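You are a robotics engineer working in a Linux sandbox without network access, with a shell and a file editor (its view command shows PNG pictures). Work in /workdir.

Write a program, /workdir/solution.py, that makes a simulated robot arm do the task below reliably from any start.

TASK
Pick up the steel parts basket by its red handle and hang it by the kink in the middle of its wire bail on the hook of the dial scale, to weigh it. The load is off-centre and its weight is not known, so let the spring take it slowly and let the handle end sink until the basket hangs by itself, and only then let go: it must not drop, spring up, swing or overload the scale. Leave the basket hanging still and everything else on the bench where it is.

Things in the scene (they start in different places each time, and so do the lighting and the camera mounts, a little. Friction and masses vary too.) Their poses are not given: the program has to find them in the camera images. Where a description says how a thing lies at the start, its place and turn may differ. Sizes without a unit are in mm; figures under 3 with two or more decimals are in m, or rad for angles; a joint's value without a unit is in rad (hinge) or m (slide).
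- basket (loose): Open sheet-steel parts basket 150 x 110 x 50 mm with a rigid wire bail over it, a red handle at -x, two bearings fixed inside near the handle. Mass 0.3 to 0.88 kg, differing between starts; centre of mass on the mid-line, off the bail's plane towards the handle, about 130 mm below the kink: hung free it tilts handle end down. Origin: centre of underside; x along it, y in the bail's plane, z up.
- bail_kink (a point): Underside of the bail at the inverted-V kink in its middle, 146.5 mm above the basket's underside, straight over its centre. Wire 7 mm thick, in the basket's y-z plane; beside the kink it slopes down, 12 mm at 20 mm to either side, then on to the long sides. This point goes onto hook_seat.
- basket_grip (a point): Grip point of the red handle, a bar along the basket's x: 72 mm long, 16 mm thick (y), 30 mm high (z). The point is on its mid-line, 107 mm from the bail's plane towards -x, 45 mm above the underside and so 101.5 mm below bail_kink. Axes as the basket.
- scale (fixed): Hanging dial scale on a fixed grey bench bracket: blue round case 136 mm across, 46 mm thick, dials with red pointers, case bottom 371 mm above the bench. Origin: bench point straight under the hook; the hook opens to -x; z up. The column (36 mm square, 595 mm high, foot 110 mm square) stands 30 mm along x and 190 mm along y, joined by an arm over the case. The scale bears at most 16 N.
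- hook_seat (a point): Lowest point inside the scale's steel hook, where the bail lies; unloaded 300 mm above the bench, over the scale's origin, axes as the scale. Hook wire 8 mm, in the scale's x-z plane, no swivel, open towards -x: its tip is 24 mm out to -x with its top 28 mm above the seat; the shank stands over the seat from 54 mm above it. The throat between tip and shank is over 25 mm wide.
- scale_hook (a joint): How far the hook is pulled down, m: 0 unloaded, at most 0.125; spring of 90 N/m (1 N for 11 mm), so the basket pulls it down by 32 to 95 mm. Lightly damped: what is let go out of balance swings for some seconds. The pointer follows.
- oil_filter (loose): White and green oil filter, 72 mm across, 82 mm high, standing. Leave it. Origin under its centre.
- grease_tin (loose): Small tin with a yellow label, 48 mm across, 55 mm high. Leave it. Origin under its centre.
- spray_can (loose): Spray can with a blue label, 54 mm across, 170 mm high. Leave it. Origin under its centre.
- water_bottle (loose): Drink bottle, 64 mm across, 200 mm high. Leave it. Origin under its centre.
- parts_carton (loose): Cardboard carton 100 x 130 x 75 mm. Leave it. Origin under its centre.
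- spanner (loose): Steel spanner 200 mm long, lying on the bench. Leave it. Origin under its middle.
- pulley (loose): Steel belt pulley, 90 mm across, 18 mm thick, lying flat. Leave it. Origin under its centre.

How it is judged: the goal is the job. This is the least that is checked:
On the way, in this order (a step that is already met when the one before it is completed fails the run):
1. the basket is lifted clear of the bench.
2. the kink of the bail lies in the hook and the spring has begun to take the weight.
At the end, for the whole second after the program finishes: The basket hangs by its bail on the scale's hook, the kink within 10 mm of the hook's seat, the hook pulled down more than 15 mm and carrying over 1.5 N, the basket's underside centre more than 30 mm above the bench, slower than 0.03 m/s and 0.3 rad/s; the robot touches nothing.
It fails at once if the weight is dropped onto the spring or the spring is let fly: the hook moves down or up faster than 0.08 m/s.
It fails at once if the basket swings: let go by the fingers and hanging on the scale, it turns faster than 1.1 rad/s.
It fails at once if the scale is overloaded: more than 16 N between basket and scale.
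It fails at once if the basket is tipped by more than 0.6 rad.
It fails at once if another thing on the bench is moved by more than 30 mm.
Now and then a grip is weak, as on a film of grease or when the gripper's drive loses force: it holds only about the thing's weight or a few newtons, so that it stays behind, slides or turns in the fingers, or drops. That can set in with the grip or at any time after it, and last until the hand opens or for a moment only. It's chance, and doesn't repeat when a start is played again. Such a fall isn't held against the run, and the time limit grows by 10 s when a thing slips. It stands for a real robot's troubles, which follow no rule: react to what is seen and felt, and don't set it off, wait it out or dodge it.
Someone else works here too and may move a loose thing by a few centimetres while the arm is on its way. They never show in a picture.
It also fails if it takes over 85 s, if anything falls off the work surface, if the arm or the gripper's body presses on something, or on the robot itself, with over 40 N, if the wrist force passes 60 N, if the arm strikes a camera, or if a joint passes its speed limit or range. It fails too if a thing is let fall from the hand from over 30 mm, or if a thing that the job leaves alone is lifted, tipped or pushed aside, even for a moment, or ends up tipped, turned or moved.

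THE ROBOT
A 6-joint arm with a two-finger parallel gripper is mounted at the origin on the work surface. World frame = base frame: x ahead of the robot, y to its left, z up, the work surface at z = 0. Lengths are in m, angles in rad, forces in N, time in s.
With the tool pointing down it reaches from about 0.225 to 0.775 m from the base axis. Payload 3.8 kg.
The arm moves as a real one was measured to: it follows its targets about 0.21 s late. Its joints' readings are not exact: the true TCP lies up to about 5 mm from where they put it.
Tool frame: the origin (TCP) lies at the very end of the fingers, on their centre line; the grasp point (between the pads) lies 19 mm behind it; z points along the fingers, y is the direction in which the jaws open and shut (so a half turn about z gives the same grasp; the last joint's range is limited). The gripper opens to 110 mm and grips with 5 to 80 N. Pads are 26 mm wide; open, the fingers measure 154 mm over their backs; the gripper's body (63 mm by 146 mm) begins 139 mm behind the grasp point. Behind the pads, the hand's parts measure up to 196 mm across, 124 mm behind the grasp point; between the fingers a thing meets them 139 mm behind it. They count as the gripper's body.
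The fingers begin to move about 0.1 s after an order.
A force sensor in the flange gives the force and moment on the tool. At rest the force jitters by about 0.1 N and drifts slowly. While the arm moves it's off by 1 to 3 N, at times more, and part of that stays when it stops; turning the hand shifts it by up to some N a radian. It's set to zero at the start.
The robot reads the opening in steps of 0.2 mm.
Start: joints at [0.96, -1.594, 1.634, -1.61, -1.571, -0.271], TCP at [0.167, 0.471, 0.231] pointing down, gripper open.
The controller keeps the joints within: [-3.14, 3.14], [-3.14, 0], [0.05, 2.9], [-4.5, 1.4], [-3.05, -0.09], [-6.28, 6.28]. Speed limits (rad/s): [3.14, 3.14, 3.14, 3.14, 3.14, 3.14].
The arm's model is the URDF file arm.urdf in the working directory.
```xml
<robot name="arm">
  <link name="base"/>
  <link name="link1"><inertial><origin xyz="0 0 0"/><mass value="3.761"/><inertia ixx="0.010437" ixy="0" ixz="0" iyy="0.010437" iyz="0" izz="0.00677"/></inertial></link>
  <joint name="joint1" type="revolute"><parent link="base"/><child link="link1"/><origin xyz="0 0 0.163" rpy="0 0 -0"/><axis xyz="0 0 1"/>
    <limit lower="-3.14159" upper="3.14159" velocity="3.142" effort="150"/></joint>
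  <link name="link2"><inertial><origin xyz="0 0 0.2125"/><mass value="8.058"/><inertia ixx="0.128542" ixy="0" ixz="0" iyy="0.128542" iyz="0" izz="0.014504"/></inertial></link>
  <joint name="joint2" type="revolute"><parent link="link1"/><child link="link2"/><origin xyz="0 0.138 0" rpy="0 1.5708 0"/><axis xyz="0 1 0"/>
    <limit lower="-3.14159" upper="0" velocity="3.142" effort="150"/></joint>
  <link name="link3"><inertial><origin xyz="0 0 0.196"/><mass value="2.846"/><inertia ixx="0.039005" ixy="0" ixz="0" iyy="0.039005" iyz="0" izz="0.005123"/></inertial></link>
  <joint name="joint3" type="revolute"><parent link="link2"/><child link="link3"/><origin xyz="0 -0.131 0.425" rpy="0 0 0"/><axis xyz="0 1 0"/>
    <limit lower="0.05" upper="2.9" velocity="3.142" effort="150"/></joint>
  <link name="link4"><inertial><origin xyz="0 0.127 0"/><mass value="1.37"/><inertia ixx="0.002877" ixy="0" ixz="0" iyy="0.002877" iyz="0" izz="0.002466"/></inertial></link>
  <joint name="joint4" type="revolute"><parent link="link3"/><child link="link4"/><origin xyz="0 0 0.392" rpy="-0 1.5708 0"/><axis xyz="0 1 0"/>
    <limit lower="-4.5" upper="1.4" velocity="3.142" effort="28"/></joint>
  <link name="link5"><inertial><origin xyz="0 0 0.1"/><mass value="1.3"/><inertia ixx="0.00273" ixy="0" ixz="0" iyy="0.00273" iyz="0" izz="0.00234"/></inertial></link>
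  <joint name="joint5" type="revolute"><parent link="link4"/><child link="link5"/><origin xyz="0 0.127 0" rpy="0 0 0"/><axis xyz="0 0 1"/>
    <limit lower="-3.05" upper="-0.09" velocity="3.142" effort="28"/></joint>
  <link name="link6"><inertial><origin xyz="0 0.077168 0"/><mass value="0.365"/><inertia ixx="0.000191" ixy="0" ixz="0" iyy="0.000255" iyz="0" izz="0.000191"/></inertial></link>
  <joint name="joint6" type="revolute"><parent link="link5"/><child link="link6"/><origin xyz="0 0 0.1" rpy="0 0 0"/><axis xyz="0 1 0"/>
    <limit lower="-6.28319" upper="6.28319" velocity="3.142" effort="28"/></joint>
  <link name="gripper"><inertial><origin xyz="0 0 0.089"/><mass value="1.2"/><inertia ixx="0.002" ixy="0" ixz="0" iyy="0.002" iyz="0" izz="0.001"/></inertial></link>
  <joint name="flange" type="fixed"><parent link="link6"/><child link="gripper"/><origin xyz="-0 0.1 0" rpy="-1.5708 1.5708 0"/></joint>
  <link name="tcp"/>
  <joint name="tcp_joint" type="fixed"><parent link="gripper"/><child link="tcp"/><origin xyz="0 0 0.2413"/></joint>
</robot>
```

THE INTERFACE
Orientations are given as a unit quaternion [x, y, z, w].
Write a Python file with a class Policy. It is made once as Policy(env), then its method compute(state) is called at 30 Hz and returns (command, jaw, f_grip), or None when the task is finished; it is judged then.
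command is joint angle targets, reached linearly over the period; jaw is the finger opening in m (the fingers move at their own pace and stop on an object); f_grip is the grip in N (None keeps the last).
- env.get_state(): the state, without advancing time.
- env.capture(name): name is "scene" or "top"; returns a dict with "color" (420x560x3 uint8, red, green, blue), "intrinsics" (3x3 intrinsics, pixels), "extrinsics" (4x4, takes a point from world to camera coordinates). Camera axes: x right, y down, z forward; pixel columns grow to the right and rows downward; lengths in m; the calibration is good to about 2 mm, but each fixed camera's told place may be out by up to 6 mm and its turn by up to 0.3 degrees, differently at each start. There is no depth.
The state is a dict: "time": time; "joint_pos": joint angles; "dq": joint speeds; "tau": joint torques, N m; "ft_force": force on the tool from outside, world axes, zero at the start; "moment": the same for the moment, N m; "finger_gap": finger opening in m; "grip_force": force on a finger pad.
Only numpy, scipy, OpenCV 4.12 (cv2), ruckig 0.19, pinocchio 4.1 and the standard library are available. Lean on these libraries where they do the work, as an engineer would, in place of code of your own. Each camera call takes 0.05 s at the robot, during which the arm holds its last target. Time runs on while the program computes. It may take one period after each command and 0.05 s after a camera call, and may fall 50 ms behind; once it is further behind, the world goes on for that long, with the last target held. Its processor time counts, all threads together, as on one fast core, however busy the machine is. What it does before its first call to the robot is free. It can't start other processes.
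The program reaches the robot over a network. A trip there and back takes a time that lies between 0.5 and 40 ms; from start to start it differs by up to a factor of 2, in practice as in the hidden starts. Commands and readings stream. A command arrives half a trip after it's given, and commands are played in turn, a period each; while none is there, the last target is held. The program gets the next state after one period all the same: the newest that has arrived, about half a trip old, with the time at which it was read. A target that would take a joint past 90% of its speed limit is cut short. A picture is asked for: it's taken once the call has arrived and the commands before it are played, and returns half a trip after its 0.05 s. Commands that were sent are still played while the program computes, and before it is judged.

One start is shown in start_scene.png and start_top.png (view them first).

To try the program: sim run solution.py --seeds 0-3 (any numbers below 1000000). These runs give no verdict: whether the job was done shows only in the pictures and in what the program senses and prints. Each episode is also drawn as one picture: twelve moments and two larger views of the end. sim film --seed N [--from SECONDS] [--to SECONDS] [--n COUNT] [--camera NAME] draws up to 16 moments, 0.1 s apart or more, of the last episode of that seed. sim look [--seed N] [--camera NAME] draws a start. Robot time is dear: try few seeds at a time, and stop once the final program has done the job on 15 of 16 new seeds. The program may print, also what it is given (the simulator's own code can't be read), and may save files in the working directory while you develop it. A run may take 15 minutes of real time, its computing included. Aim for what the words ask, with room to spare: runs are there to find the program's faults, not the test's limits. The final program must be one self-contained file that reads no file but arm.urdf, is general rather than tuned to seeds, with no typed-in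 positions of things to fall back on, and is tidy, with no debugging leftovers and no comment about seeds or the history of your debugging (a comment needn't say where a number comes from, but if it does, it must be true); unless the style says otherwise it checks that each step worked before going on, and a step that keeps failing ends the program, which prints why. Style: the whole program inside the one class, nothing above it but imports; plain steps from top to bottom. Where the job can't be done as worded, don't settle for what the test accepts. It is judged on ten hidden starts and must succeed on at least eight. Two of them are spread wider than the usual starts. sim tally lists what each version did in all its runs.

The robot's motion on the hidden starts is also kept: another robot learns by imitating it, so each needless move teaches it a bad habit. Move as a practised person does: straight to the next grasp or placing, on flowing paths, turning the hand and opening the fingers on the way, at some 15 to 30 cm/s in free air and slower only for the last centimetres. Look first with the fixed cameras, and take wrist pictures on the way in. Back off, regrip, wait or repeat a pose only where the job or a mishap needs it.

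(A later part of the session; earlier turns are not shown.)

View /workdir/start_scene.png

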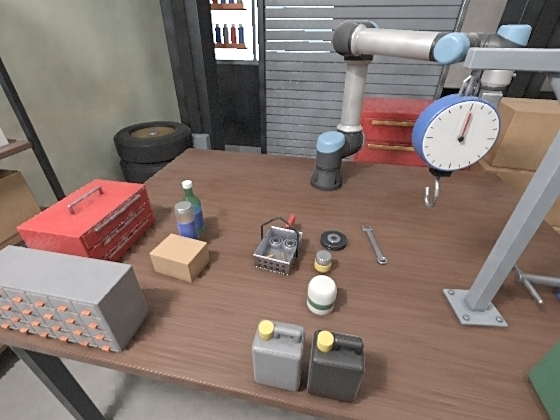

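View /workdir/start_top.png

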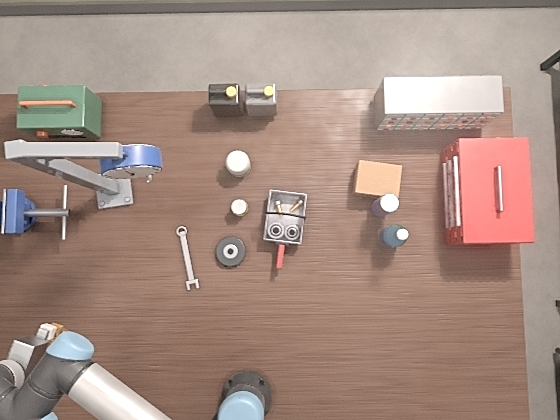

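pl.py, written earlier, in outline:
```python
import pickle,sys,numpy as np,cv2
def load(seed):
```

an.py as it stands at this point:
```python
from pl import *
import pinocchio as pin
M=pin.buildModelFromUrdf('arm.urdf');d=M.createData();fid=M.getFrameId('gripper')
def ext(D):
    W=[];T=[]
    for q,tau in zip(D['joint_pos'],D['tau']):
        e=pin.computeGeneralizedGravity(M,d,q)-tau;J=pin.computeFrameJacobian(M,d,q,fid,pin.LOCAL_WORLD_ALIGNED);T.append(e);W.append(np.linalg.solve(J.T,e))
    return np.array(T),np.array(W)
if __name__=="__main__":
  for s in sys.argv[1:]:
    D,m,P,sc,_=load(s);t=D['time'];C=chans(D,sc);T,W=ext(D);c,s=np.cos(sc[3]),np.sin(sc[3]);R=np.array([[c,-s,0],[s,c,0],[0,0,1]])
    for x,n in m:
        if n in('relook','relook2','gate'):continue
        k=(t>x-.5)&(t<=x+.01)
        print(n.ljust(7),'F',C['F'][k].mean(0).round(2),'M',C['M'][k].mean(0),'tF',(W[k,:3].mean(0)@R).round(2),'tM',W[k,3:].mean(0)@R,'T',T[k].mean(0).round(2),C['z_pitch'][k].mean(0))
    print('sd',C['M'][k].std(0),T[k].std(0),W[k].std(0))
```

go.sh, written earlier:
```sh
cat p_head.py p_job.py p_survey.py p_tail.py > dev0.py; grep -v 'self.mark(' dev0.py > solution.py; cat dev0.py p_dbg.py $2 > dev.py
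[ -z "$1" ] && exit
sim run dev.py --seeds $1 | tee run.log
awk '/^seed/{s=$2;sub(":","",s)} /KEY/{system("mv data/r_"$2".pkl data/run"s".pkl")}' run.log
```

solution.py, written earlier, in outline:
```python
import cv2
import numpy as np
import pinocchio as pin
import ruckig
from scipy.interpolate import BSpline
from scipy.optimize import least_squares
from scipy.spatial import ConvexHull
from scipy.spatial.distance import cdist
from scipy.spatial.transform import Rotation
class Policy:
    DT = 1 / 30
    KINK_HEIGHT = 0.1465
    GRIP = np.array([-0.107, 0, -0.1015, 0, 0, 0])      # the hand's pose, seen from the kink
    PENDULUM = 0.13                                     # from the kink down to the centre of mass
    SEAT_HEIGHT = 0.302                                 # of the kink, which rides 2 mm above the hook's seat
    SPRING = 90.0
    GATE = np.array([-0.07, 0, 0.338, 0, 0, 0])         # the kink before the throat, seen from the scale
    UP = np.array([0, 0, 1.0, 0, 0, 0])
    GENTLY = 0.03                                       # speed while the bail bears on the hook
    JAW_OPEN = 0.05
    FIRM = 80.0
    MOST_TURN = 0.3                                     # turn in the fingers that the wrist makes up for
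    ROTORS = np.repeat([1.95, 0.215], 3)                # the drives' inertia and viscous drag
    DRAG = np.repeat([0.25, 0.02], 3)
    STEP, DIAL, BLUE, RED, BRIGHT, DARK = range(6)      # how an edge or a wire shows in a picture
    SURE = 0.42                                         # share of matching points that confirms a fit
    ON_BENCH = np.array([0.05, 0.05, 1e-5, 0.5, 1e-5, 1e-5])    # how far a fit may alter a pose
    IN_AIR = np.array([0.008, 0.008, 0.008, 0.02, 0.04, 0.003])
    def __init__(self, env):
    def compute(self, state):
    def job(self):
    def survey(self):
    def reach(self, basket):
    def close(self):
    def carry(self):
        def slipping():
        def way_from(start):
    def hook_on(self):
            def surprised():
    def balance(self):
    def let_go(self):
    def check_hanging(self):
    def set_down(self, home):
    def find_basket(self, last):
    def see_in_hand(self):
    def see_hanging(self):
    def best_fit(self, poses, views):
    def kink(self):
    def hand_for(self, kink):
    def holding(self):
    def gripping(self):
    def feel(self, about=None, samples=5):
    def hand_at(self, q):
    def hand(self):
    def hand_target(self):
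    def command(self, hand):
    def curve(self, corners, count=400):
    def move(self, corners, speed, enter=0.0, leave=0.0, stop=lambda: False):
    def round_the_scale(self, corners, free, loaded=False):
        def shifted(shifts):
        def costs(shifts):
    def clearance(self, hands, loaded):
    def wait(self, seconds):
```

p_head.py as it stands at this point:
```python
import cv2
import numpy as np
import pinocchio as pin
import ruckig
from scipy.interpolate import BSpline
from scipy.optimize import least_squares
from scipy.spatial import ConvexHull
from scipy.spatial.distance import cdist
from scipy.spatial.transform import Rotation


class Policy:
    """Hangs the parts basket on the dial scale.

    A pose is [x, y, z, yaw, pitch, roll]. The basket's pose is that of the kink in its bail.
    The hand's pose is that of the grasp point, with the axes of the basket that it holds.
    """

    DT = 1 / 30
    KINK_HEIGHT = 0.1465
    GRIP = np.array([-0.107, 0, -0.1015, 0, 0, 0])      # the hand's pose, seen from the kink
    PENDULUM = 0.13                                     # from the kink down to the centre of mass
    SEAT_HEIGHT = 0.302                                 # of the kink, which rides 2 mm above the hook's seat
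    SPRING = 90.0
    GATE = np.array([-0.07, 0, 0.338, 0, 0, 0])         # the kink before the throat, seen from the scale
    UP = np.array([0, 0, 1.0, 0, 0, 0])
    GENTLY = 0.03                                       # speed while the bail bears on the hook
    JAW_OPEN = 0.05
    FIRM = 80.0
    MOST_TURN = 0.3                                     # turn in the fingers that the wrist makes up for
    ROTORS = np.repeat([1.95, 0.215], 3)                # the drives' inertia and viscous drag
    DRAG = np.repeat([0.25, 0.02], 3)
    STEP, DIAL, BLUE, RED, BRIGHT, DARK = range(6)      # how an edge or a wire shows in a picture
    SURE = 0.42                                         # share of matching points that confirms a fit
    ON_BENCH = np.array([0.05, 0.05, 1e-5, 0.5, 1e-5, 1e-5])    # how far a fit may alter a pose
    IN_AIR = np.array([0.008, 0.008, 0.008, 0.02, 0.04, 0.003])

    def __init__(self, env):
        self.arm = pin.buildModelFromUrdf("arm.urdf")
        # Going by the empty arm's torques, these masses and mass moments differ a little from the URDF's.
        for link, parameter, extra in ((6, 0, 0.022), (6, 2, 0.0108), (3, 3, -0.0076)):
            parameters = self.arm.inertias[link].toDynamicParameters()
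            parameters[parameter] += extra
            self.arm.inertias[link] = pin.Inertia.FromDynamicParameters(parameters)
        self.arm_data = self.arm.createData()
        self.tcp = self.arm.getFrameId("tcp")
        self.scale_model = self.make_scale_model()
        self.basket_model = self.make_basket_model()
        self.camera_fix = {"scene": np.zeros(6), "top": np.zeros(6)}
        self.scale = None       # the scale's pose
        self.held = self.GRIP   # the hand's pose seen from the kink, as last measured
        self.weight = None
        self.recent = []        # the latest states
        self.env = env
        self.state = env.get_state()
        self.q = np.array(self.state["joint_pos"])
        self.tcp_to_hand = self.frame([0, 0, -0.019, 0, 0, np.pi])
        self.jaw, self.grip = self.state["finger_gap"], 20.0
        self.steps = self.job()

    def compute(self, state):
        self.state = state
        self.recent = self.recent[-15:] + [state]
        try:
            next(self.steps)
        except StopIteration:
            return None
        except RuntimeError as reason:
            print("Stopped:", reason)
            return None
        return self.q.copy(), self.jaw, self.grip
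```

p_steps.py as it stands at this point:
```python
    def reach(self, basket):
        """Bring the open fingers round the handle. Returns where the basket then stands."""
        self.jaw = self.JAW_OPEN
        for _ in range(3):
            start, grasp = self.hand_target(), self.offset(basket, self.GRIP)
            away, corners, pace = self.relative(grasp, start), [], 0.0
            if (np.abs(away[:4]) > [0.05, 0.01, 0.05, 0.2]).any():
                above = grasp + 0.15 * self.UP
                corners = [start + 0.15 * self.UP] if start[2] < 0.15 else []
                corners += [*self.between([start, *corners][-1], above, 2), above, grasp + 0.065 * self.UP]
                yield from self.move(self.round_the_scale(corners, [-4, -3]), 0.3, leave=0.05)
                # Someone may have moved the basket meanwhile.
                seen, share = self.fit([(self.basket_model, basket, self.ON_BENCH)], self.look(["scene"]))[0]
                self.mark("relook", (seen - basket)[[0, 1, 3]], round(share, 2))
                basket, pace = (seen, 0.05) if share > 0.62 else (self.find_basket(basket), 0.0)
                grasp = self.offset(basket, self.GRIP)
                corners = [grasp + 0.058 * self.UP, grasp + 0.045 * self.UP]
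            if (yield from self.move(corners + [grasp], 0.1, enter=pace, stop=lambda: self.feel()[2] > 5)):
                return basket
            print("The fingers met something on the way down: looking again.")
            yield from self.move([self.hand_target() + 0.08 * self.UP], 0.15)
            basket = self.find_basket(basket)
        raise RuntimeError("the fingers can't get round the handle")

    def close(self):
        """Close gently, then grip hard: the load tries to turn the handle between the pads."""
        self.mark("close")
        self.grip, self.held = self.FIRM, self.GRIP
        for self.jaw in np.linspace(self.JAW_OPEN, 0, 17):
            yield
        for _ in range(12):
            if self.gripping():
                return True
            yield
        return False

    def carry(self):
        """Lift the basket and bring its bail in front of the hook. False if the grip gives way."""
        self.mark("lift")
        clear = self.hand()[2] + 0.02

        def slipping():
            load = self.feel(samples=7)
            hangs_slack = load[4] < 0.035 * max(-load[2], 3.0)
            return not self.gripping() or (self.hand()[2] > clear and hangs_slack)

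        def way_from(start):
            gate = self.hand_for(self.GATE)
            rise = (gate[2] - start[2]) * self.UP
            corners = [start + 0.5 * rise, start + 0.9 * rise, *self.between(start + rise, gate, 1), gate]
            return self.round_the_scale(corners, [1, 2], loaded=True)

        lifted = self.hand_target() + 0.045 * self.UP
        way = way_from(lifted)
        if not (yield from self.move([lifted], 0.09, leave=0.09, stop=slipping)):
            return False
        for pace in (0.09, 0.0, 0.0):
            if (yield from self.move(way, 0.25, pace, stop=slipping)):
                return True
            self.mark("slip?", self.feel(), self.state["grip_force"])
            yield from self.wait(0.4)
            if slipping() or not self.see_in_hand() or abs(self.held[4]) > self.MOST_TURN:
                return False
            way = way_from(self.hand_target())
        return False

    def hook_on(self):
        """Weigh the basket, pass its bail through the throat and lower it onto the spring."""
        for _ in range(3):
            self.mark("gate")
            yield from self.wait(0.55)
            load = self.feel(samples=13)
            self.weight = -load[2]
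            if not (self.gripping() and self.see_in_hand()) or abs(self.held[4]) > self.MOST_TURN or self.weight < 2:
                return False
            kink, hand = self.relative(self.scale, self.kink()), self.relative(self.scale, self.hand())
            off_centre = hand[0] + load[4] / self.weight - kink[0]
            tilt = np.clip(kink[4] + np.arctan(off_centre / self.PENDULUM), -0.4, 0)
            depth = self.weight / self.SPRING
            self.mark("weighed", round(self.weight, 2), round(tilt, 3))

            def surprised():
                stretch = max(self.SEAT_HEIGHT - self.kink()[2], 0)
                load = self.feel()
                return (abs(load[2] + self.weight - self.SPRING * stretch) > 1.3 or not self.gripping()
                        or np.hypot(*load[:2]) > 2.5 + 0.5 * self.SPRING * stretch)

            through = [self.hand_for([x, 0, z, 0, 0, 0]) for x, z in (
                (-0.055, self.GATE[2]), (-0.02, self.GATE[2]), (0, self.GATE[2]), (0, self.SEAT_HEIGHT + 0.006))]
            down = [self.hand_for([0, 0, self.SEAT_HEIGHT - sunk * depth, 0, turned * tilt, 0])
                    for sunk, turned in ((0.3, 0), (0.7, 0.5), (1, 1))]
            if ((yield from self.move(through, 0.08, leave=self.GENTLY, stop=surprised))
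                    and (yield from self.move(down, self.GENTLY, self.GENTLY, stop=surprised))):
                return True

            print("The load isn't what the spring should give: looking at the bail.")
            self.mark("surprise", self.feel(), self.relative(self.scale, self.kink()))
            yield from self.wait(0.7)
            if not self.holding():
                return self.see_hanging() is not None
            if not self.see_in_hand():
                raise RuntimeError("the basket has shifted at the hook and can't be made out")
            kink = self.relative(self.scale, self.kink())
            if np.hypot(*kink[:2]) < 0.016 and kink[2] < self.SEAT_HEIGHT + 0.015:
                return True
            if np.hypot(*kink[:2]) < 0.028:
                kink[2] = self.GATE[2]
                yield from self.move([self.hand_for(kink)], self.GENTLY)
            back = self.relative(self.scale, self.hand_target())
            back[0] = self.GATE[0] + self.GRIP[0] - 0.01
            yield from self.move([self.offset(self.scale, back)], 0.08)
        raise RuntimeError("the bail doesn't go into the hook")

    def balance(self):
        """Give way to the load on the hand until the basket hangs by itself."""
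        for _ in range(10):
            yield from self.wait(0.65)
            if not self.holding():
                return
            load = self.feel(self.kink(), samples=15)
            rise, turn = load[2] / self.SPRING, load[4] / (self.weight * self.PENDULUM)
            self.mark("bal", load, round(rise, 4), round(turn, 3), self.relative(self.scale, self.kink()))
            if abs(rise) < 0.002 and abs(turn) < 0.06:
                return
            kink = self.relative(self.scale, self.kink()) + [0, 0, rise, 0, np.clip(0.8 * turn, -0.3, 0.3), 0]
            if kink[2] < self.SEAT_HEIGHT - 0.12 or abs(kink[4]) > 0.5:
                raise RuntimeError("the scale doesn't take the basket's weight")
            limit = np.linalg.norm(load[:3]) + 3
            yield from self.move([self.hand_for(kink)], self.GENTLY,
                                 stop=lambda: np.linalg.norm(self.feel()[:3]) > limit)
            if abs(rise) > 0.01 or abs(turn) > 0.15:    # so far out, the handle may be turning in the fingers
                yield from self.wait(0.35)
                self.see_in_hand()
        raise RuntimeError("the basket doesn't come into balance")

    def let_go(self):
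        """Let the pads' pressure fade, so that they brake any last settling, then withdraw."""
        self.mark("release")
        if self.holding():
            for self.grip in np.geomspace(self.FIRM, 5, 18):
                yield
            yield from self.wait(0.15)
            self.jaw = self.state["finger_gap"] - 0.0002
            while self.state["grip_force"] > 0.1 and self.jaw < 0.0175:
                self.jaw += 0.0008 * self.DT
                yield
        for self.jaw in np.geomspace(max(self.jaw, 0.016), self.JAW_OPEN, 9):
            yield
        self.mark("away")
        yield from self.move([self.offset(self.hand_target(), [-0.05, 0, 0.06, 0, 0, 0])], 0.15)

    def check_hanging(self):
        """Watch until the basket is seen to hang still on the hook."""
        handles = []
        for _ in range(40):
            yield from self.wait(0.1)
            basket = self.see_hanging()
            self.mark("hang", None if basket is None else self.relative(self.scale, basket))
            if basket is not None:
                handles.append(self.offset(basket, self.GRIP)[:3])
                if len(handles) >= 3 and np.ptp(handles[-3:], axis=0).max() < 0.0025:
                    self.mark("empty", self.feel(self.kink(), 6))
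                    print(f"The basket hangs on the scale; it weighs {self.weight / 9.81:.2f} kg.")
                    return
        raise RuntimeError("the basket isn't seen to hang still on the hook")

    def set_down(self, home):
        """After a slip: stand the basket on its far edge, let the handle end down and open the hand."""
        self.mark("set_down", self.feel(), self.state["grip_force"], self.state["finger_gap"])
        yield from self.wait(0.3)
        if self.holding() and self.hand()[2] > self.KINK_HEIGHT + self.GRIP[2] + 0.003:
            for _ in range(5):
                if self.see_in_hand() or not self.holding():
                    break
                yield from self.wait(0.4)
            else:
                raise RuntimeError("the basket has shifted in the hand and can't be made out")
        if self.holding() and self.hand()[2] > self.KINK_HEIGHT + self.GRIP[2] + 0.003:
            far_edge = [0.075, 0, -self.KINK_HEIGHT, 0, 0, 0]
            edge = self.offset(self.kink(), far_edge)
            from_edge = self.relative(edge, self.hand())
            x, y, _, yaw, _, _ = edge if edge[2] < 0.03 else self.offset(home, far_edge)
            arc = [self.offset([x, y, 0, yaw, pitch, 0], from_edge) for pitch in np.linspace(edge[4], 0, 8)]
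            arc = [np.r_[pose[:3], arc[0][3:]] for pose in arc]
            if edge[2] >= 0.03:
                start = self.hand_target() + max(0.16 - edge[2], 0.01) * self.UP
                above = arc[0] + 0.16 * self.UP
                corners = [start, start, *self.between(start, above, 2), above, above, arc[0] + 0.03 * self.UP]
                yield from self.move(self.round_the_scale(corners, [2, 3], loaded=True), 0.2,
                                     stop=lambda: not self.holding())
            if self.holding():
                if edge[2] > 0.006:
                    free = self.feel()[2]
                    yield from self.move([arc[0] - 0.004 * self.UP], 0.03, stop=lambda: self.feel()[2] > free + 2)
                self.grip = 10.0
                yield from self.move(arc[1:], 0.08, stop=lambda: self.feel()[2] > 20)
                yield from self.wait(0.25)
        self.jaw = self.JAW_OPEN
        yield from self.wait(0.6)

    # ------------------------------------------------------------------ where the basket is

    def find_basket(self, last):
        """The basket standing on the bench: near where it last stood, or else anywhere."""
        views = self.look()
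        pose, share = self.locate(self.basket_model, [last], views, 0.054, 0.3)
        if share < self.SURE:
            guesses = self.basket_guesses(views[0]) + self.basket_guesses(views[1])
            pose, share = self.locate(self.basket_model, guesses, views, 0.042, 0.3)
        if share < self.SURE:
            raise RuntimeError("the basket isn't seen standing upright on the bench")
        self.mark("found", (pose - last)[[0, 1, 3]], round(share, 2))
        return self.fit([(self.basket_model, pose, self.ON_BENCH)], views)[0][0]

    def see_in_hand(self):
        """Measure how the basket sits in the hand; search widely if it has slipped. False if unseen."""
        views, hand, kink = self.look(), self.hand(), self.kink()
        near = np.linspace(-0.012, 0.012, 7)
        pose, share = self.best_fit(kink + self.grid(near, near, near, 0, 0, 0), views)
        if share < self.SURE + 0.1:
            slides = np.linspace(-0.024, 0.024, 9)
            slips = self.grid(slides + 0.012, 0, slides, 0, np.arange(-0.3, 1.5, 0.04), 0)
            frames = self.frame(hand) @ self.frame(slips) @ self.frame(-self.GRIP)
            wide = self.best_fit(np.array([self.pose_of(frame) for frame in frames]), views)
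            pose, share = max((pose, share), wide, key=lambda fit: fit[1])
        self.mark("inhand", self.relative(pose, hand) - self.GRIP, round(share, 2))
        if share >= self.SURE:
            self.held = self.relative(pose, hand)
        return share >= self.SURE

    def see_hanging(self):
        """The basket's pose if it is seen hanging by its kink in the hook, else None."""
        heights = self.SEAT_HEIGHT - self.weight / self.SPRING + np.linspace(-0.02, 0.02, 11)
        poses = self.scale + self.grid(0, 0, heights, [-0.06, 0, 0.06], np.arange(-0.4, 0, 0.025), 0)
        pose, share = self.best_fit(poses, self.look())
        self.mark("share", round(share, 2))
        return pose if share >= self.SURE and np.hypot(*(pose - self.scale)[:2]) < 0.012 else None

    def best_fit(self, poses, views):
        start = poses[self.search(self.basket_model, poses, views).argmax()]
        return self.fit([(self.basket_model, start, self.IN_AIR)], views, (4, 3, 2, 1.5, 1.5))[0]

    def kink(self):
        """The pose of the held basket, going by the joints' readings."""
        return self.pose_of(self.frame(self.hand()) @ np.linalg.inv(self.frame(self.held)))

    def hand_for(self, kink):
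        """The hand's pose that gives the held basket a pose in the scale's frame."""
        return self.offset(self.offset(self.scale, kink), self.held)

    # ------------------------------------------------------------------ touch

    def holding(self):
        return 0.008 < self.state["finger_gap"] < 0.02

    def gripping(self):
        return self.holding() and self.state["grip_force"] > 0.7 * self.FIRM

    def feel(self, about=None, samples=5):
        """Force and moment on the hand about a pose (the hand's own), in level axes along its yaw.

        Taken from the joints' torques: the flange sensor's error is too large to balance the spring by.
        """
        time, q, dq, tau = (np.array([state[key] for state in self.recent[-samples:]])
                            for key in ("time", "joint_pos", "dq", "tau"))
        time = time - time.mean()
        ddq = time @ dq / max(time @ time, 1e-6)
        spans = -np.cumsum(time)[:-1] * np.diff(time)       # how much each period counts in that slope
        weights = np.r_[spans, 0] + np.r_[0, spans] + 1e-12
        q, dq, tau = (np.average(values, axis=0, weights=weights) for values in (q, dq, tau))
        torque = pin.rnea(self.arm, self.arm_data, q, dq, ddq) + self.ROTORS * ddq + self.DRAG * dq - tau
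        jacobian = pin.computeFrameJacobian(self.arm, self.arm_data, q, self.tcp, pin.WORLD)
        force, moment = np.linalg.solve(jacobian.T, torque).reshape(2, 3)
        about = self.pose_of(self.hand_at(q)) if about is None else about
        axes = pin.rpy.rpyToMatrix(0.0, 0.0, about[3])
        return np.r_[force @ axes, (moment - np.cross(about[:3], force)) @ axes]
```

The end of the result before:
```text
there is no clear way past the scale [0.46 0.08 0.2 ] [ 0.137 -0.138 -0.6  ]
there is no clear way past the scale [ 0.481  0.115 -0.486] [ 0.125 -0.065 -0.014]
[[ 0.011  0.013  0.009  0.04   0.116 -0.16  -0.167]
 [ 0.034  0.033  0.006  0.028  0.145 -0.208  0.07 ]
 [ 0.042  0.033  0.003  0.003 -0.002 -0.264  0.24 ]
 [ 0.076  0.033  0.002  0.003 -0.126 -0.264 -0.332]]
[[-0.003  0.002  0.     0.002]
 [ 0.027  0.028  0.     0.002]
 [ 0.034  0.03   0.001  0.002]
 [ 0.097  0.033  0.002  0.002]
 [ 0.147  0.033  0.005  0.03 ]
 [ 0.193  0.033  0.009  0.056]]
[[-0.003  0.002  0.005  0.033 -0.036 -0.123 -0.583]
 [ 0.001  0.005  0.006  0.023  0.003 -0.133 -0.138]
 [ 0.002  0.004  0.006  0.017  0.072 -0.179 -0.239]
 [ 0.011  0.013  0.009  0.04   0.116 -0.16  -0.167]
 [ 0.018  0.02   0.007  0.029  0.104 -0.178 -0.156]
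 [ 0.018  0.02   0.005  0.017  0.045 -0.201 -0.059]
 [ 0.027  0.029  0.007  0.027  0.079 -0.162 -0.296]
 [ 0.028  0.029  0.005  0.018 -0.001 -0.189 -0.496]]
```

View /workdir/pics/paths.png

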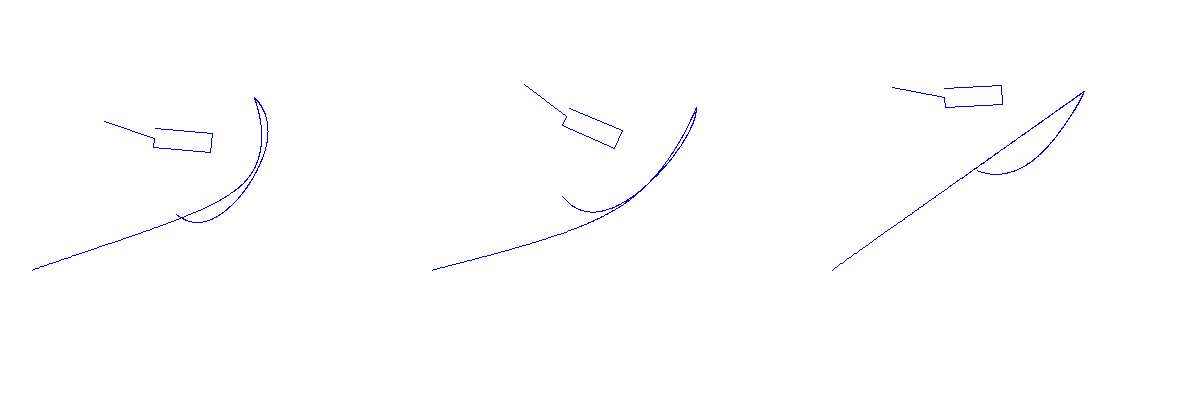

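```bash
cd /workdir; python3 pl.py 12 4 10; cat > idn2.py <<'E'
from pl import *
from solution import Policy
class E:
    def get_state(s):return dict(joint_pos=np.zeros(6),finger_gap=0)
for s in map(int,sys.argv[1:]):
    D,m,P,sc,_=load(s);t=D['time'];p=Policy(E());p.tcp_to_hand=p.tcp_to_hand@np.linalg.inv(p.hand_at(D['joint_pos'][20]))@D['hand'][20];mk={n:x for x,n in m};o=[]
    for x,n in((mk['close']+.5,13),(mk['weighed'],13),(mk['weighed']+1.3,30),(mk['away']+.1,13)):
        j=np.searchsorted(t,x);p.recent=[{k:D[k][u] for k in D} for u in range(j-n,j+1)];p.state=p.recent[-1];o.append(p.feel(p.kink(),n)[[0,2,4]])
    print(s,*o,(o[1][2]/o[1][1]).round(4),(o[2][2]/o[2][1]).round(4))
E
python3 idn2.py 5 6 7 8 9 10 12
```

View /workdir/pics/pl.png

```text
5 [-0.125 -0.019 -0.031] [-0.053 -7.514 -0.209] [-0.108 -7.479 -0.453] [-0.084 -0.008 -0.021] 0.0278 0.0605
6 [-0.143  0.002 -0.026] [-0.071 -8.436 -0.236] [-0.133 -8.383 -0.506] [-0.055 -0.034 -0.024] 0.028 0.0604
7 [-0.107 -0.023 -0.028] [-0.068 -3.74  -0.111] [-0.12  -3.685 -0.233] [-0.031 -0.014 -0.019] 0.0297 0.0631
8 [-0.124 -0.022 -0.036] [-0.064 -5.558 -0.161] [-0.14  -5.522 -0.349] [-0.105 -0.019 -0.029] 0.0289 0.0633
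9 [-0.102  0.002 -0.026] [-0.073 -3.666 -0.108] [-0.124 -3.637 -0.229] [-0.103 -0.006 -0.017] 0.0294 0.0628
10 [-0.083 -0.032 -0.025] [-0.054 -3.733 -0.109] [-0.132 -3.703 -0.235] [-0.095 -0.01  -0.02 ] 0.0291 0.0635
12 [-0.111 -0.023 -0.031] [-0.217 -3.198 -0.099] [-0.12  -3.062 -0.131] [-0.104 -0.009 -0.004] 0.0309 0.0427
```

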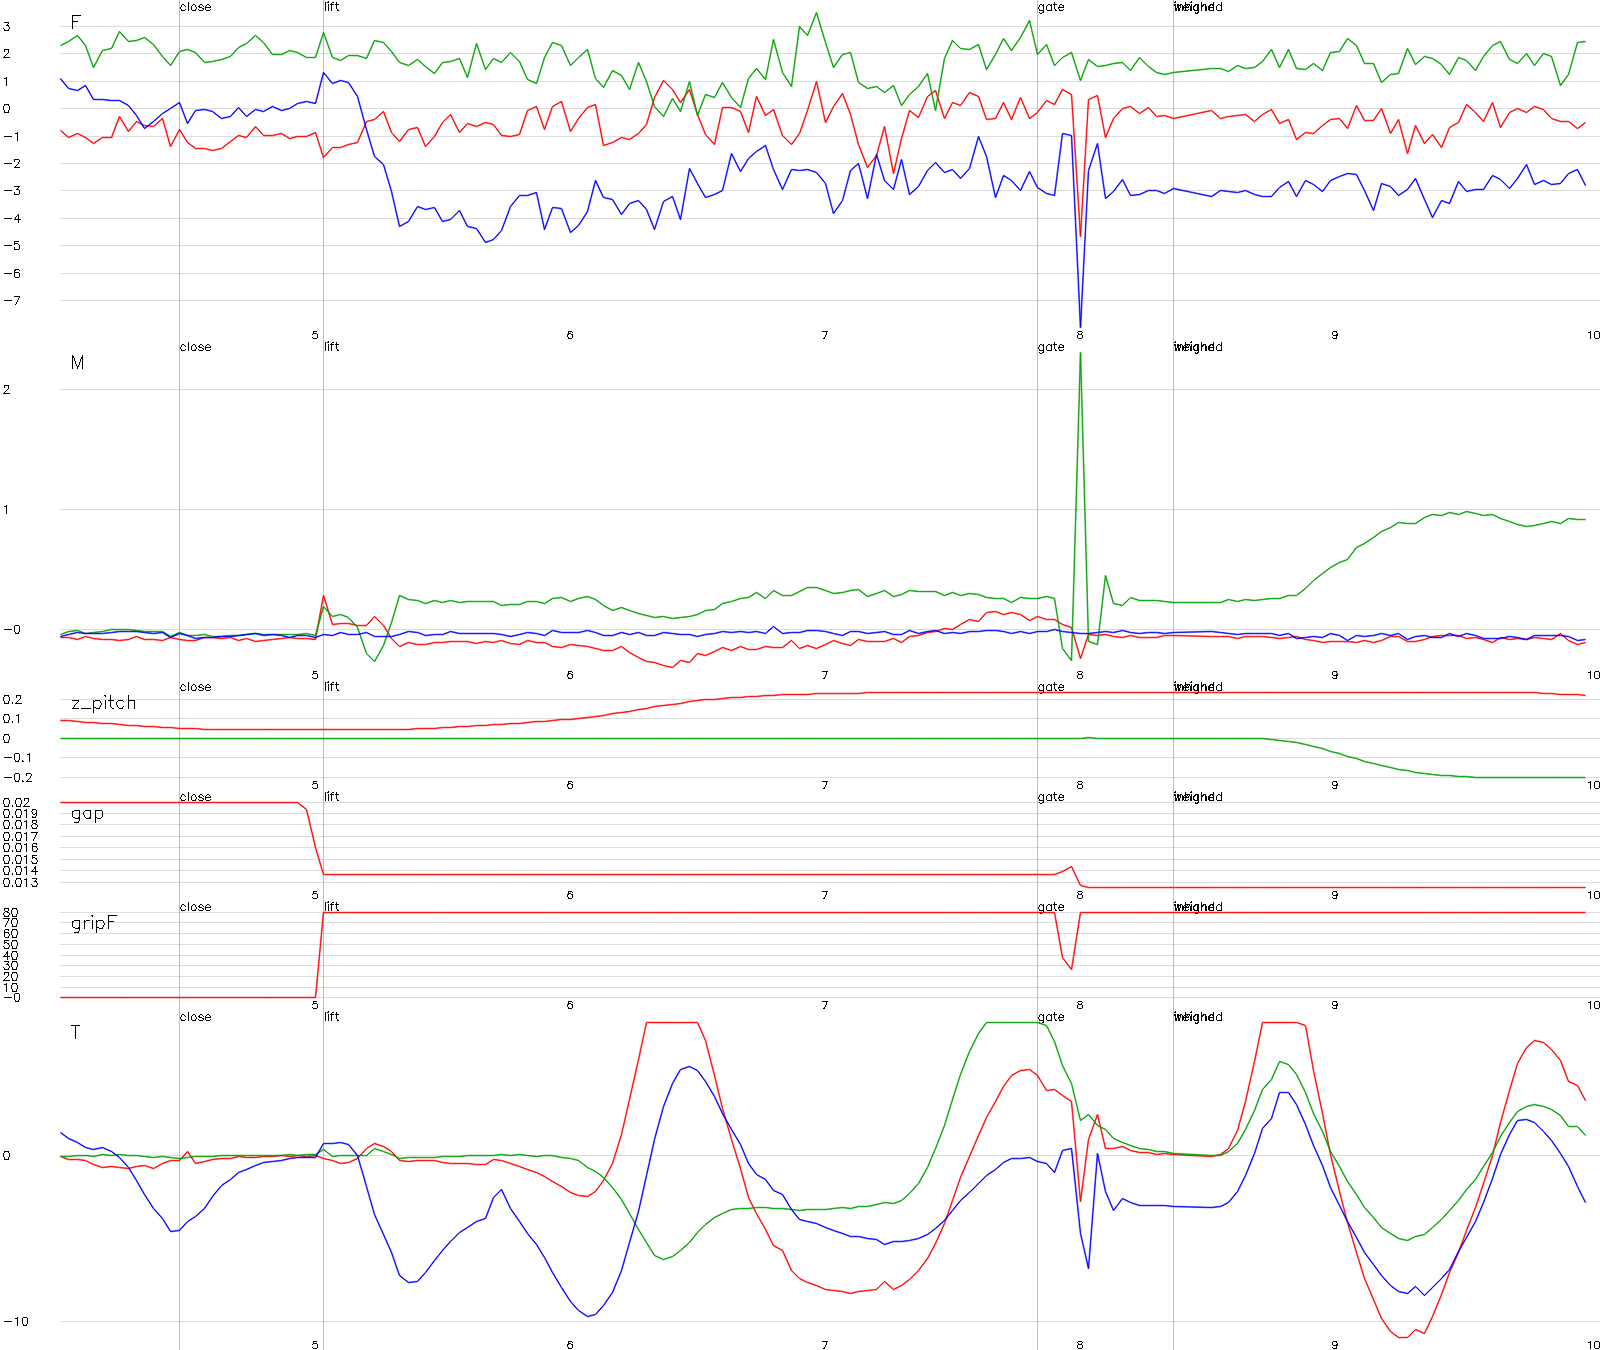

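```bash
cd /workdir; cat > idn.py <<'E'
from an import *
A=[];B=[];S=[]
def win(D,i,n):
    t,q,v,tau=(D[k][i-n+1:i+1] for k in('time','joint_pos','dq','tau'));t=t-t.mean();sp=-np.cumsum(t)[:-1]*np.diff(t);w=np.r_[sp,0]+np.r_[0,sp]
    return [np.average(x,axis=0,weights=w) for x in(q,v,tau)]+[t@v/(t@t),np.diff(t).max()]
for s in list(range(11))+[12]:
    D,m,P,sc,_=load(s);t=D['time'];mk={n:x for x,n in m}
    for i in range(11,len(t)):
        if not(2<t[i]<mk['close']+.45 and D['grip_force'][i]==0 and D['finger_gap'][i]>.025 or (15<t[i]<30.6 and D['grip_force'][i-11]==0)):continue
        q,v,tau,a,g=win(D,i,11)
        if g>.04:continue
        Y=pin.computeJointTorqueRegressor(M,d,q,v,a).copy();big=np.array([1,1,1,0,0,0])
        J=pin.computeFrameJacobian(M,d,q,fid,pin.WORLD);k=(D['hand'][i-5]@[.107,0,.1015,1])[:3];X=np.eye(6);X[3:,:3]=-pin.skew(k);X=np.diag([1,1,1,5,5,5])@X@np.linalg.inv(J.T)
        w=1/(1+10*np.abs(v).max()+3*np.abs(a).max());S.append(w)
        A.append(w*X@np.c_[Y[:,[50,52,23,13,43]],a*big,a*(1-big),v*big,v*(1-big)]);B.append(w*X@(tau-pin.rnea(M,d,q,v,a)))
A=np.array(A);B=np.array(B);S=np.array(S)
for cols in([0,1,2,3,4],[0,1,2,3],[0,1,3],[0,1,2],[0,1]):
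    a=A[:,:,cols+[5,6,7,8]];c=np.linalg.lstsq(a.reshape(-1,a.shape[2]),B.ravel(),rcond=None)[0];r=((B-a@c)/S[:,None]/[1,1,1,5,5,5])[S>.7]
    print(cols,c.round(4).tolist(),r.mean(0),r.std(0))
E
python3 idn.py
```

```text
[0, 1, 2, 3, 4] [0.2625, 0.0125, -0.1004, -0.1201, -0.0256, 1.9422, 0.2005, 0.2575, 0.003] [ 0.061  0.013 -0.001 -0.007  0.001 -0.004] [0.029 0.019 0.024 0.005 0.008 0.004]
[0, 1, 2, 3] [0.0064, 0.0125, -0.0, -0.0094, 1.9675, 0.2117, 0.2511, 0.0028] [ 0.063  0.013 -0.003 -0.007  0.001 -0.004] [0.027 0.02  0.024 0.005 0.008 0.004]
[0, 1, 3] [0.0064, 0.0125, -0.0094, 1.9675, 0.2117, 0.251, 0.0029] [ 0.063  0.013 -0.003 -0.007  0.001 -0.004] [0.027 0.02  0.024 0.005 0.008 0.004]
[0, 1, 2] [-0.0007, 0.0145, 0.0024, 1.9603, 0.2126, 0.2442, 0.0089] [ 0.074  0.013  0.001 -0.008  0.    -0.005] [0.022 0.024 0.022 0.005 0.008 0.004]
[0, 1] [0.0058, 0.012, 1.9567, 0.2149, 0.246, -0.0011] [ 0.077  0.014 -0.004 -0.007  0.002 -0.005] [0.021 0.025 0.022 0.005 0.008 0.004]
```

```bash
cd /workdir; python3 - <<'E'
s=open('p_head.py').read()
a=s.index("        # Going by");b=s.index("        self.arm_data =")
s=s[:a]+'''        # Going by the empty arm's torques, the hand's mass and mass moment slightly exceed the URDF's.
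        hand = self.arm.inertias[6].toDynamicParameters()
        hand[[0, 2]] += 0.006, 0.012
        self.arm.inertias[6] = pin.Inertia.FromDynamicParameters(hand)
'''+s[b:]
open('p_head.py','w').write(s)
E
cat > slip.sh <<'E'
# slip.sh seed mark delay duration spoof [drop]
cat > p_slip.py <<F

Dbg = Policy
class Policy(Dbg):
    done = False
    def compute(s, st):
        t0 = [t for t, n in s.marks if n == "$2"]
        on = bool(t0) and not s.done and $3 < st["time"] - t0[0] < $3 + $4
        if on and $5 and st["finger_gap"] > .008 and st["grip_force"] > 1: st = dict(st, grip_force=s.grip)
        r = super().compute(st)
        if on and r is not None:
            if r[1] > .03 and st["time"] - t0[0] > .6: s.done = True
            r = r[0], max(r[1], ${6:-0}), 5.0
        return r
F
bash go.sh $1 p_slip.py | grep -v -e ' share 0' -e KEY
E
bash go.sh 11; bash slip.sh 13 lift 0 99 1; bash slip.sh 14 lift 2.0 99 0;  bash slip.sh 15 weighed 3.0 99 1
```

```text
seed 11: ran (19.59 s, 0.22 s of it while the program computed)
  peaks (forces smoothed over 0.04 s; joint_speed as a share of its limit): {'wrist_N': 7.66, 'joint_speed': 0.31}
  printed:
    KEY 10240074
    3.77 relook [0.0005 0.0002 0.0068] 0.83
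    4.72 close
    5.29 lift
    8.49 gate
    9.03 inhand [ 0.0009  0.0032  0.     -0.0017 -0.0114 -0.0005] 0.74
    9.03 weighed 6.7 -0.175
    14.81 bal [-0.4089 -0.0462 -0.1282  0.0056 -0.0024  0.0094] -0.0014 -0.003 [-0.      0.      0.2276  0.     -0.1751 -0.    ]
    14.81 release
    16.64 away
    17.74 share 0.9
    17.74 hang [-0.0007 -0.0004  0.2265 -0.0023 -0.1839 -0.    ]
    17.96 share 0.9
    17.96 hang [-0.0008 -0.0004  0.2264 -0.0019 -0.1854  0.0001]
    18.18 share 0.91
    18.18 hang [-0.0009 -0.0004  0.2269 -0.0029 -0.1869  0.0001]
    18.18 empty [-0.1849 -0.1339  0.0344  0.0177 -0.0087  0.0188]
    The basket hangs on the scale; it weighs 0.68 kg.
seed 11 drawn, picture: /workdir/pics/film_27_11.png
1 run
seed 13: ran (24.41 s, 0.46 s of it while the program computed)
  peaks (forces smoothed over 0.04 s; joint_speed as a share of its limit): {'wrist_N': 9.24, 'joint_speed': 0.24}; upsets: ['basket was moved 32 mm at 2.9 s']
  printed:
    3.50 relook [ 0.0059 -0.0019 -0.0558] 0.14
    3.50 found [-0.0174 -0.0272  0.004 ] 0.77
    4.93 close
    5.50 lift
    The grip didn't hold: setting the basket down to take it again.
    6.30 set_down [ 1.2855  0.0879 -4.7323  0.0228  0.0785  0.014 ] 80.0 0.015812
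    6.60 inhand [-0.0013  0.0002  0.0026  0.0039 -0.2385 -0.0021] 0.67
    8.56 found [-0.0154  0.0006 -0.0071] 0.7
    9.07 close
    9.64 lift
    12.88 gate
    13.41 inhand [-0.0018 -0.0037  0.0003  0.0063 -0.0081 -0.001 ] 0.67
    13.41 weighed 7.1 -0.184
    19.36 bal [-0.0339  0.4552 -0.1249  0.0183  0.0119  0.0081] -0.0014 0.013 [-0.      0.0001  0.2231  0.0001 -0.1842  0.0001]
    19.36 release
    21.46 away
    22.56 hang [-0.0003  0.0007  0.2225  0.0253 -0.1748  0.0014]
    22.77 hang [-0.0004  0.0006  0.2224  0.0201 -0.1813  0.0014]
    22.99 hang [-0.0005  0.0005  0.2224  0.0181 -0.1846  0.0014]
    22.99 empty [-0.0846 -0.0464  0.0256  0.008  -0.0032  0.0077]
    The basket hangs on the scale; it weighs 0.72 kg.
seed 13 drawn, picture: /workdir/pics/film_28_13.png
1 run
seed 14: ran (11.98 s, 0.37 s of it while the program computed)
  peaks (forces smoothed over 0.04 s; joint_speed as a share of its limit): {'wrist_N': 9.42, 'joint_speed': 0.28}
  printed:
    3.30 relook [-0.0001  0.      0.0071] 0.76
    4.27 close
    4.83 lift
    7.20 slip? [-3.8034  0.6749  1.8702 -0.2067 -0.2304  0.0266] 5.087381933117285
    The grip didn't hold: setting the basket down to take it again.
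    7.60 set_down [-1.3801 -2.0157  8.4929 -0.1073  0.1021  0.0148] 5.247153092350345 0.013923999999999999
    7.90 inhand [-0.0232  0.0073  0.0185 -0.0297 -1.303   0.0288] 0.24
    8.47 inhand [-0.0249  0.0046  0.0234 -0.1    -1.3302  0.0975] 0.17
    9.05 inhand [-0.0255  0.0043  0.0238 -0.1043 -1.3281  0.1017] 0.18
    9.57 inhand [-0.0251  0.0043  0.0236 -0.1045 -1.3309  0.102 ] 0.17
    10.16 inhand [-0.0256  0.0045  0.0236 -0.0935 -1.3299  0.0912] 0.17
    Stopped: the basket has shifted in the hand and can't be made out
seed 14 drawn, picture: /workdir/pics/film_29_14.png
1 run
seed 15: ran (18.66 s, 0.2 s of it while the program computed)
  peaks (forces smoothed over 0.04 s; joint_speed as a share of its limit): {'wrist_N': 5.34, 'joint_speed': 0.3}
  printed:
    3.52 relook [0.0001 0.0001 0.0019] 0.79
    4.48 close
    5.05 lift
    8.28 gate
    8.82 inhand [-0.0028  0.0016 -0.0004 -0.0067  0.0009  0.0007] 0.68
    8.82 weighed 4.38 -0.168
    13.73 bal [-0.0835  0.3766  0.0294 -0.0106  0.001  -0.0034] 0.0003 0.002 [-0.      0.      0.2534  0.0001 -0.168   0.0001]
    13.73 release
    15.70 away
    16.80 hang [-0.0006 -0.0003  0.2532 -0.0109 -0.1892 -0.001 ]
    17.02 hang [-0.0006 -0.0004  0.2533 -0.012  -0.1888 -0.0012]
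    17.24 hang [-0.0006 -0.0004  0.2533 -0.0119 -0.1887 -0.0011]
    17.24 empty [-0.1349 -0.1079 -0.0163  0.0251 -0.0228  0.0179]
    The basket hangs on the scale; it weighs 0.45 kg.
seed 15 drawn, picture: /workdir/pics/film_30_15.png
1 run
```

```bash
cd /workdir; sim film --seed 14 --from 6.7 --to 7.8 --n 12; python3 pl.py 14 6 10
```

View /workdir/pics/film_29_14.png

```text
picture: /workdir/pics/part_0_14.png
```

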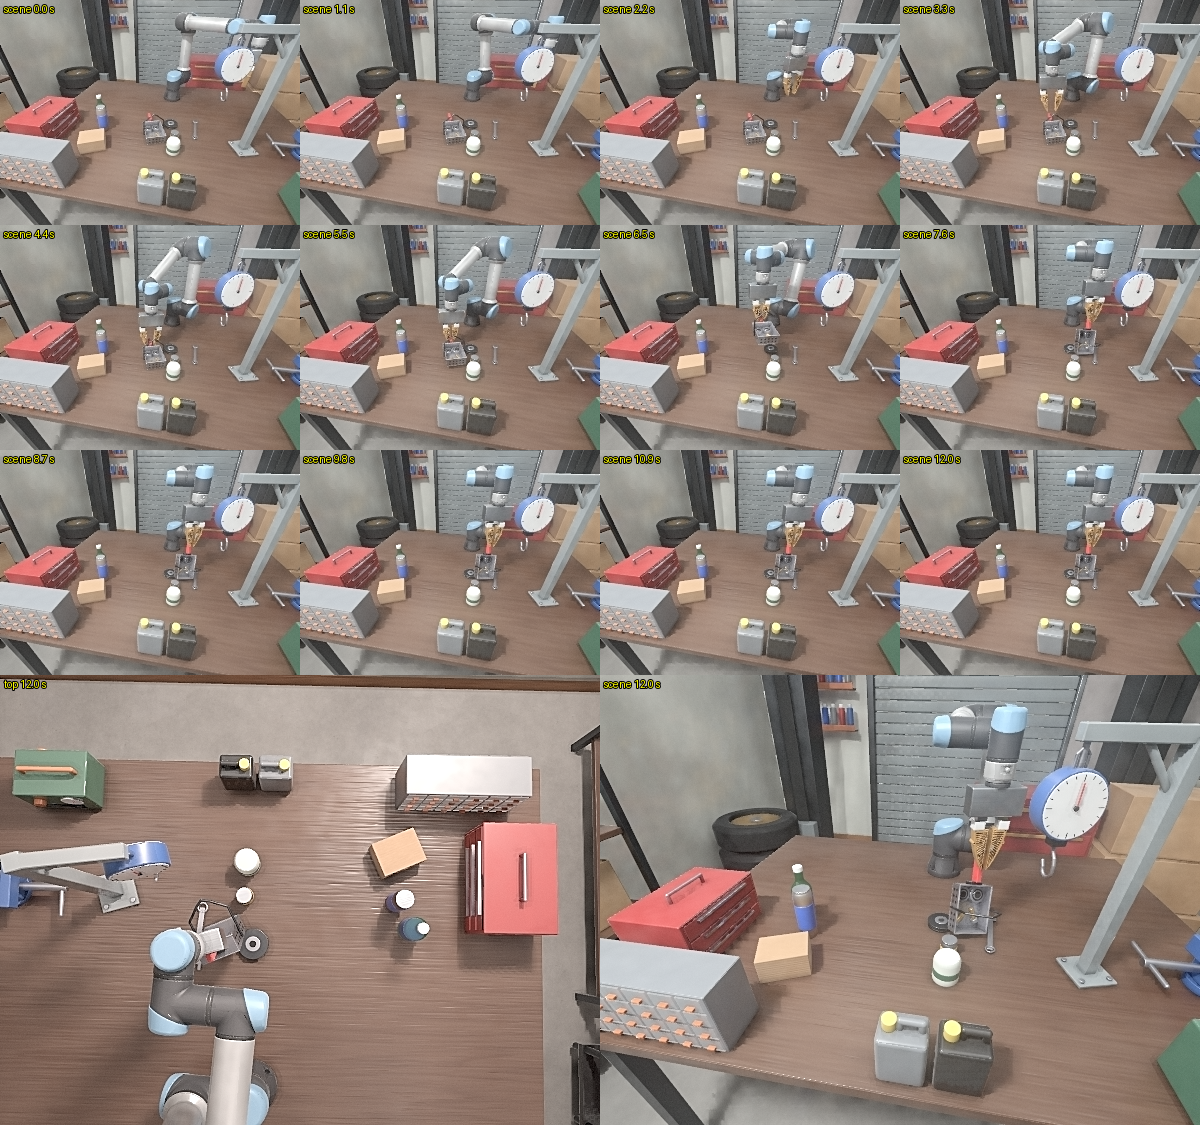

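```bash
cd /workdir; python3 - <<'E'
s=open('p_steps.py').read()
s=s.replace('''            slides = np.linspace(-0.024, 0.024, 9)
            slips = self.grid(slides + 0.012, 0, slides, 0, np.arange(-0.3, 1.5, 0.04), 0)
''','''            along, across = np.linspace(-0.012, 0.06, 13), np.linspace(-0.024, 0.024, 9)
            slips = self.grid(along, 0, across, 0, np.arange(-0.3, 1.55, 0.04), 0)
''')
s=s.replace('''        start = poses[self.search(self.basket_model, poses, views).argmax()]
        return self.fit([(self.basket_model, start, self.IN_AIR)], views, (4, 3, 2, 1.5, 1.5))[0]
''','''        starts = poses[np.argsort(-self.search(self.basket_model, poses, views))[:tries]]
        fits = [self.fit([(self.basket_model, pose, self.IN_AIR)], views, (4, 3, 2, 1.5, 1.5))[0] for pose in starts]
        return max(fits, key=lambda fit: fit[1])
''').replace("def best_fit(self, poses, views):","def best_fit(self, poses, views, tries=1):").replace("for frame in frames]), views)","for frame in frames]), views, tries=5)")
open('p_steps.py','w').write(s)
E
bash slip.sh 14 lift 2.0 99 0; bash slip.sh 16 lift 2.0 0.16 0;  bash slip.sh 17 weighed 1.9 0.12 0
```

```text
seed 14: ran (12.3 s, 0.68 s of it while the program computed)
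  peaks (forces smoothed over 0.04 s; joint_speed as a share of its limit): {'wrist_N': 9.42, 'joint_speed': 0.28}
  printed:
    3.25 relook [-0.0001  0.0001  0.007 ] 0.77
    4.22 close
    4.78 lift
    7.15 slip? [-3.7932  0.6785  1.8263 -0.2052 -0.2185  0.0325] 5.087834307050798
    The grip didn't hold: setting the basket down to take it again.
    7.55 set_down [-1.3683 -2.1319  8.4328 -0.0765  0.0987  0.0175] 5.268744654022157 0.013923999999999999
    7.85 inhand [-0.0247  0.0064  0.0217 -0.0113 -1.29    0.0111] 0.24
    8.50 inhand [-0.0244  0.0061  0.0219 -0.0248 -1.2885  0.0241] 0.24
    9.12 inhand [-0.0244  0.0062  0.0219 -0.0269 -1.288   0.0261] 0.24
    9.78 inhand [-0.0252  0.0058  0.0225 -0.0269 -1.2861  0.0261] 0.23
    10.38 inhand [-0.0244  0.0065  0.0213 -0.0129 -1.2916  0.0126] 0.24
    Stopped: the basket has shifted in the hand and can't be made out
seed 14 drawn, picture: /workdir/pics/film_31_14.png
1 run
seed 16: ran (33.88 s, 0.22 s of it while the program computed)
  peaks (forces smoothed over 0.04 s; joint_speed as a share of its limit): {'wrist_N': 17.46, 'joint_speed': 0.26}; upsets: ['basket was moved 20 mm at 3.1 s']
  printed:
    3.77 relook [0.0022 0.0004 0.0728] 0.23
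    3.77 found [ 0.0198 -0.0039  0.0012] 0.78
    5.08 close
    5.65 lift
    8.02 slip? [-1.5801  0.3872 -7.2046  0.2302  0.2322 -0.0636] 79.99337282264605
    8.42 inhand [-0.0088  0.0011  0.0042 -0.0088 -0.8112  0.0067] 0.63
    The grip didn't hold: setting the basket down to take it again.
    8.42 set_down [-0.1363  0.1126 -7.8965  0.0104  0.2983  0.0042] 79.99323189666029 0.013687999999999999
    8.92 inhand [-0.0087  0.0013  0.0031 -0.0073 -0.8144  0.0058] 0.6
    16.57 found [-0.0015 -0.0017 -0.0076] 0.77
    17.12 close
    17.68 lift
    21.32 gate
    21.85 inhand [-0.0034  0.001  -0.002  -0.0106 -0.0218  0.001 ] 0.65
    21.85 weighed 7.83 -0.181
    28.03 bal [-0.0808 -0.3384 -0.0149 -0.029   0.0234  0.0023] -0.0002 0.023 [-0.     -0.      0.2149 -0.     -0.181  -0.0001]
    28.03 release
    30.93 away
    32.03 hang [-0.0018 -0.0025  0.215  -0.046  -0.1723 -0.0014]
    32.25 hang [-0.0017 -0.0018  0.2151 -0.0348 -0.1798 -0.0015]
    32.47 hang [-0.0015 -0.0019  0.2149 -0.0368 -0.176  -0.0022]
    32.47 empty [-0.0948 -0.0612 -0.0205  0.0148 -0.0207  0.0116]
    The basket hangs on the scale; it weighs 0.80 kg.
seed 16 drawn, picture: /workdir/pics/film_32_16.png
1 run
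seed 17: ran (21.97 s, 0.15 s of it while the program computed)
  peaks (forces smoothed over 0.04 s; joint_speed as a share of its limit): {'wrist_N': 6.83, 'joint_speed': 0.33}
  printed:
    3.56 relook [ 0.0001 -0.0001 -0.    ] 0.91
    4.52 close
    5.08 lift
    8.32 gate
    8.85 inhand [-0.0019 -0.0016 -0.0012 -0.0053 -0.0086 -0.0008] 0.72
    8.85 weighed 5.82 -0.181
    The load isn't what the spring should give: looking at the bail.
    10.90 surprise [-2.9357 -0.0485 -4.5698  0.0107 -0.0455  0.01  ] [-0.0005  0.0001  0.2979  0.0001 -0.0014 -0.0001]
    11.60 inhand [-0.0004 -0.0015  0.0002 -0.0045 -0.1054 -0.0013] 0.67
    12.38 bal [-2.501   0.3187 -3.7331  0.0054 -0.205   0.0022] -0.0415 -0.271 [ 0.0077 -0.0001  0.2818 -0.0006  0.0906  0.0009]
    15.45 inhand [-0.0009 -0.0016  0.0005 -0.0026 -0.0956 -0.0015] 0.65
    16.23 bal [-0.7344  0.0713 -0.1291 -0.0019 -0.0405  0.0043] -0.0014 -0.053 [ 0.0071 -0.0002  0.2409 -0.0024 -0.1358  0.0014]
    16.23 release
    17.93 away
    19.03 hang [ 0.0048 -0.0001  0.2377 -0.004  -0.1846  0.0004]
    19.25 hang [ 0.0055 -0.0005  0.2385  0.007  -0.1755  0.0003]
    19.47 hang [ 0.0054 -0.0007  0.2382  0.0069 -0.2029  0.0002]
    19.68 hang [ 0.0056 -0.0007  0.2385  0.0043 -0.2037  0.0002]
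    19.90 hang [ 0.0052 -0.0003  0.2381 -0.0035 -0.1817  0.0002]
    20.12 hang [ 0.0056 -0.0005  0.2383 -0.007  -0.2051  0.0004]
    20.33 hang [ 0.0058 -0.0009  0.2387  0.0073 -0.2022  0.0002]
    20.55 hang [ 0.0057 -0.0007  0.2387  0.0055 -0.201   0.0002]
    20.55 empty [-0.1133 -0.0494  0.023   0.0115 -0.0013  0.0069]
    The basket hangs on the scale; it weighs 0.59 kg.
seed 17 drawn, picture: /workdir/pics/film_33_17.png
1 run
```

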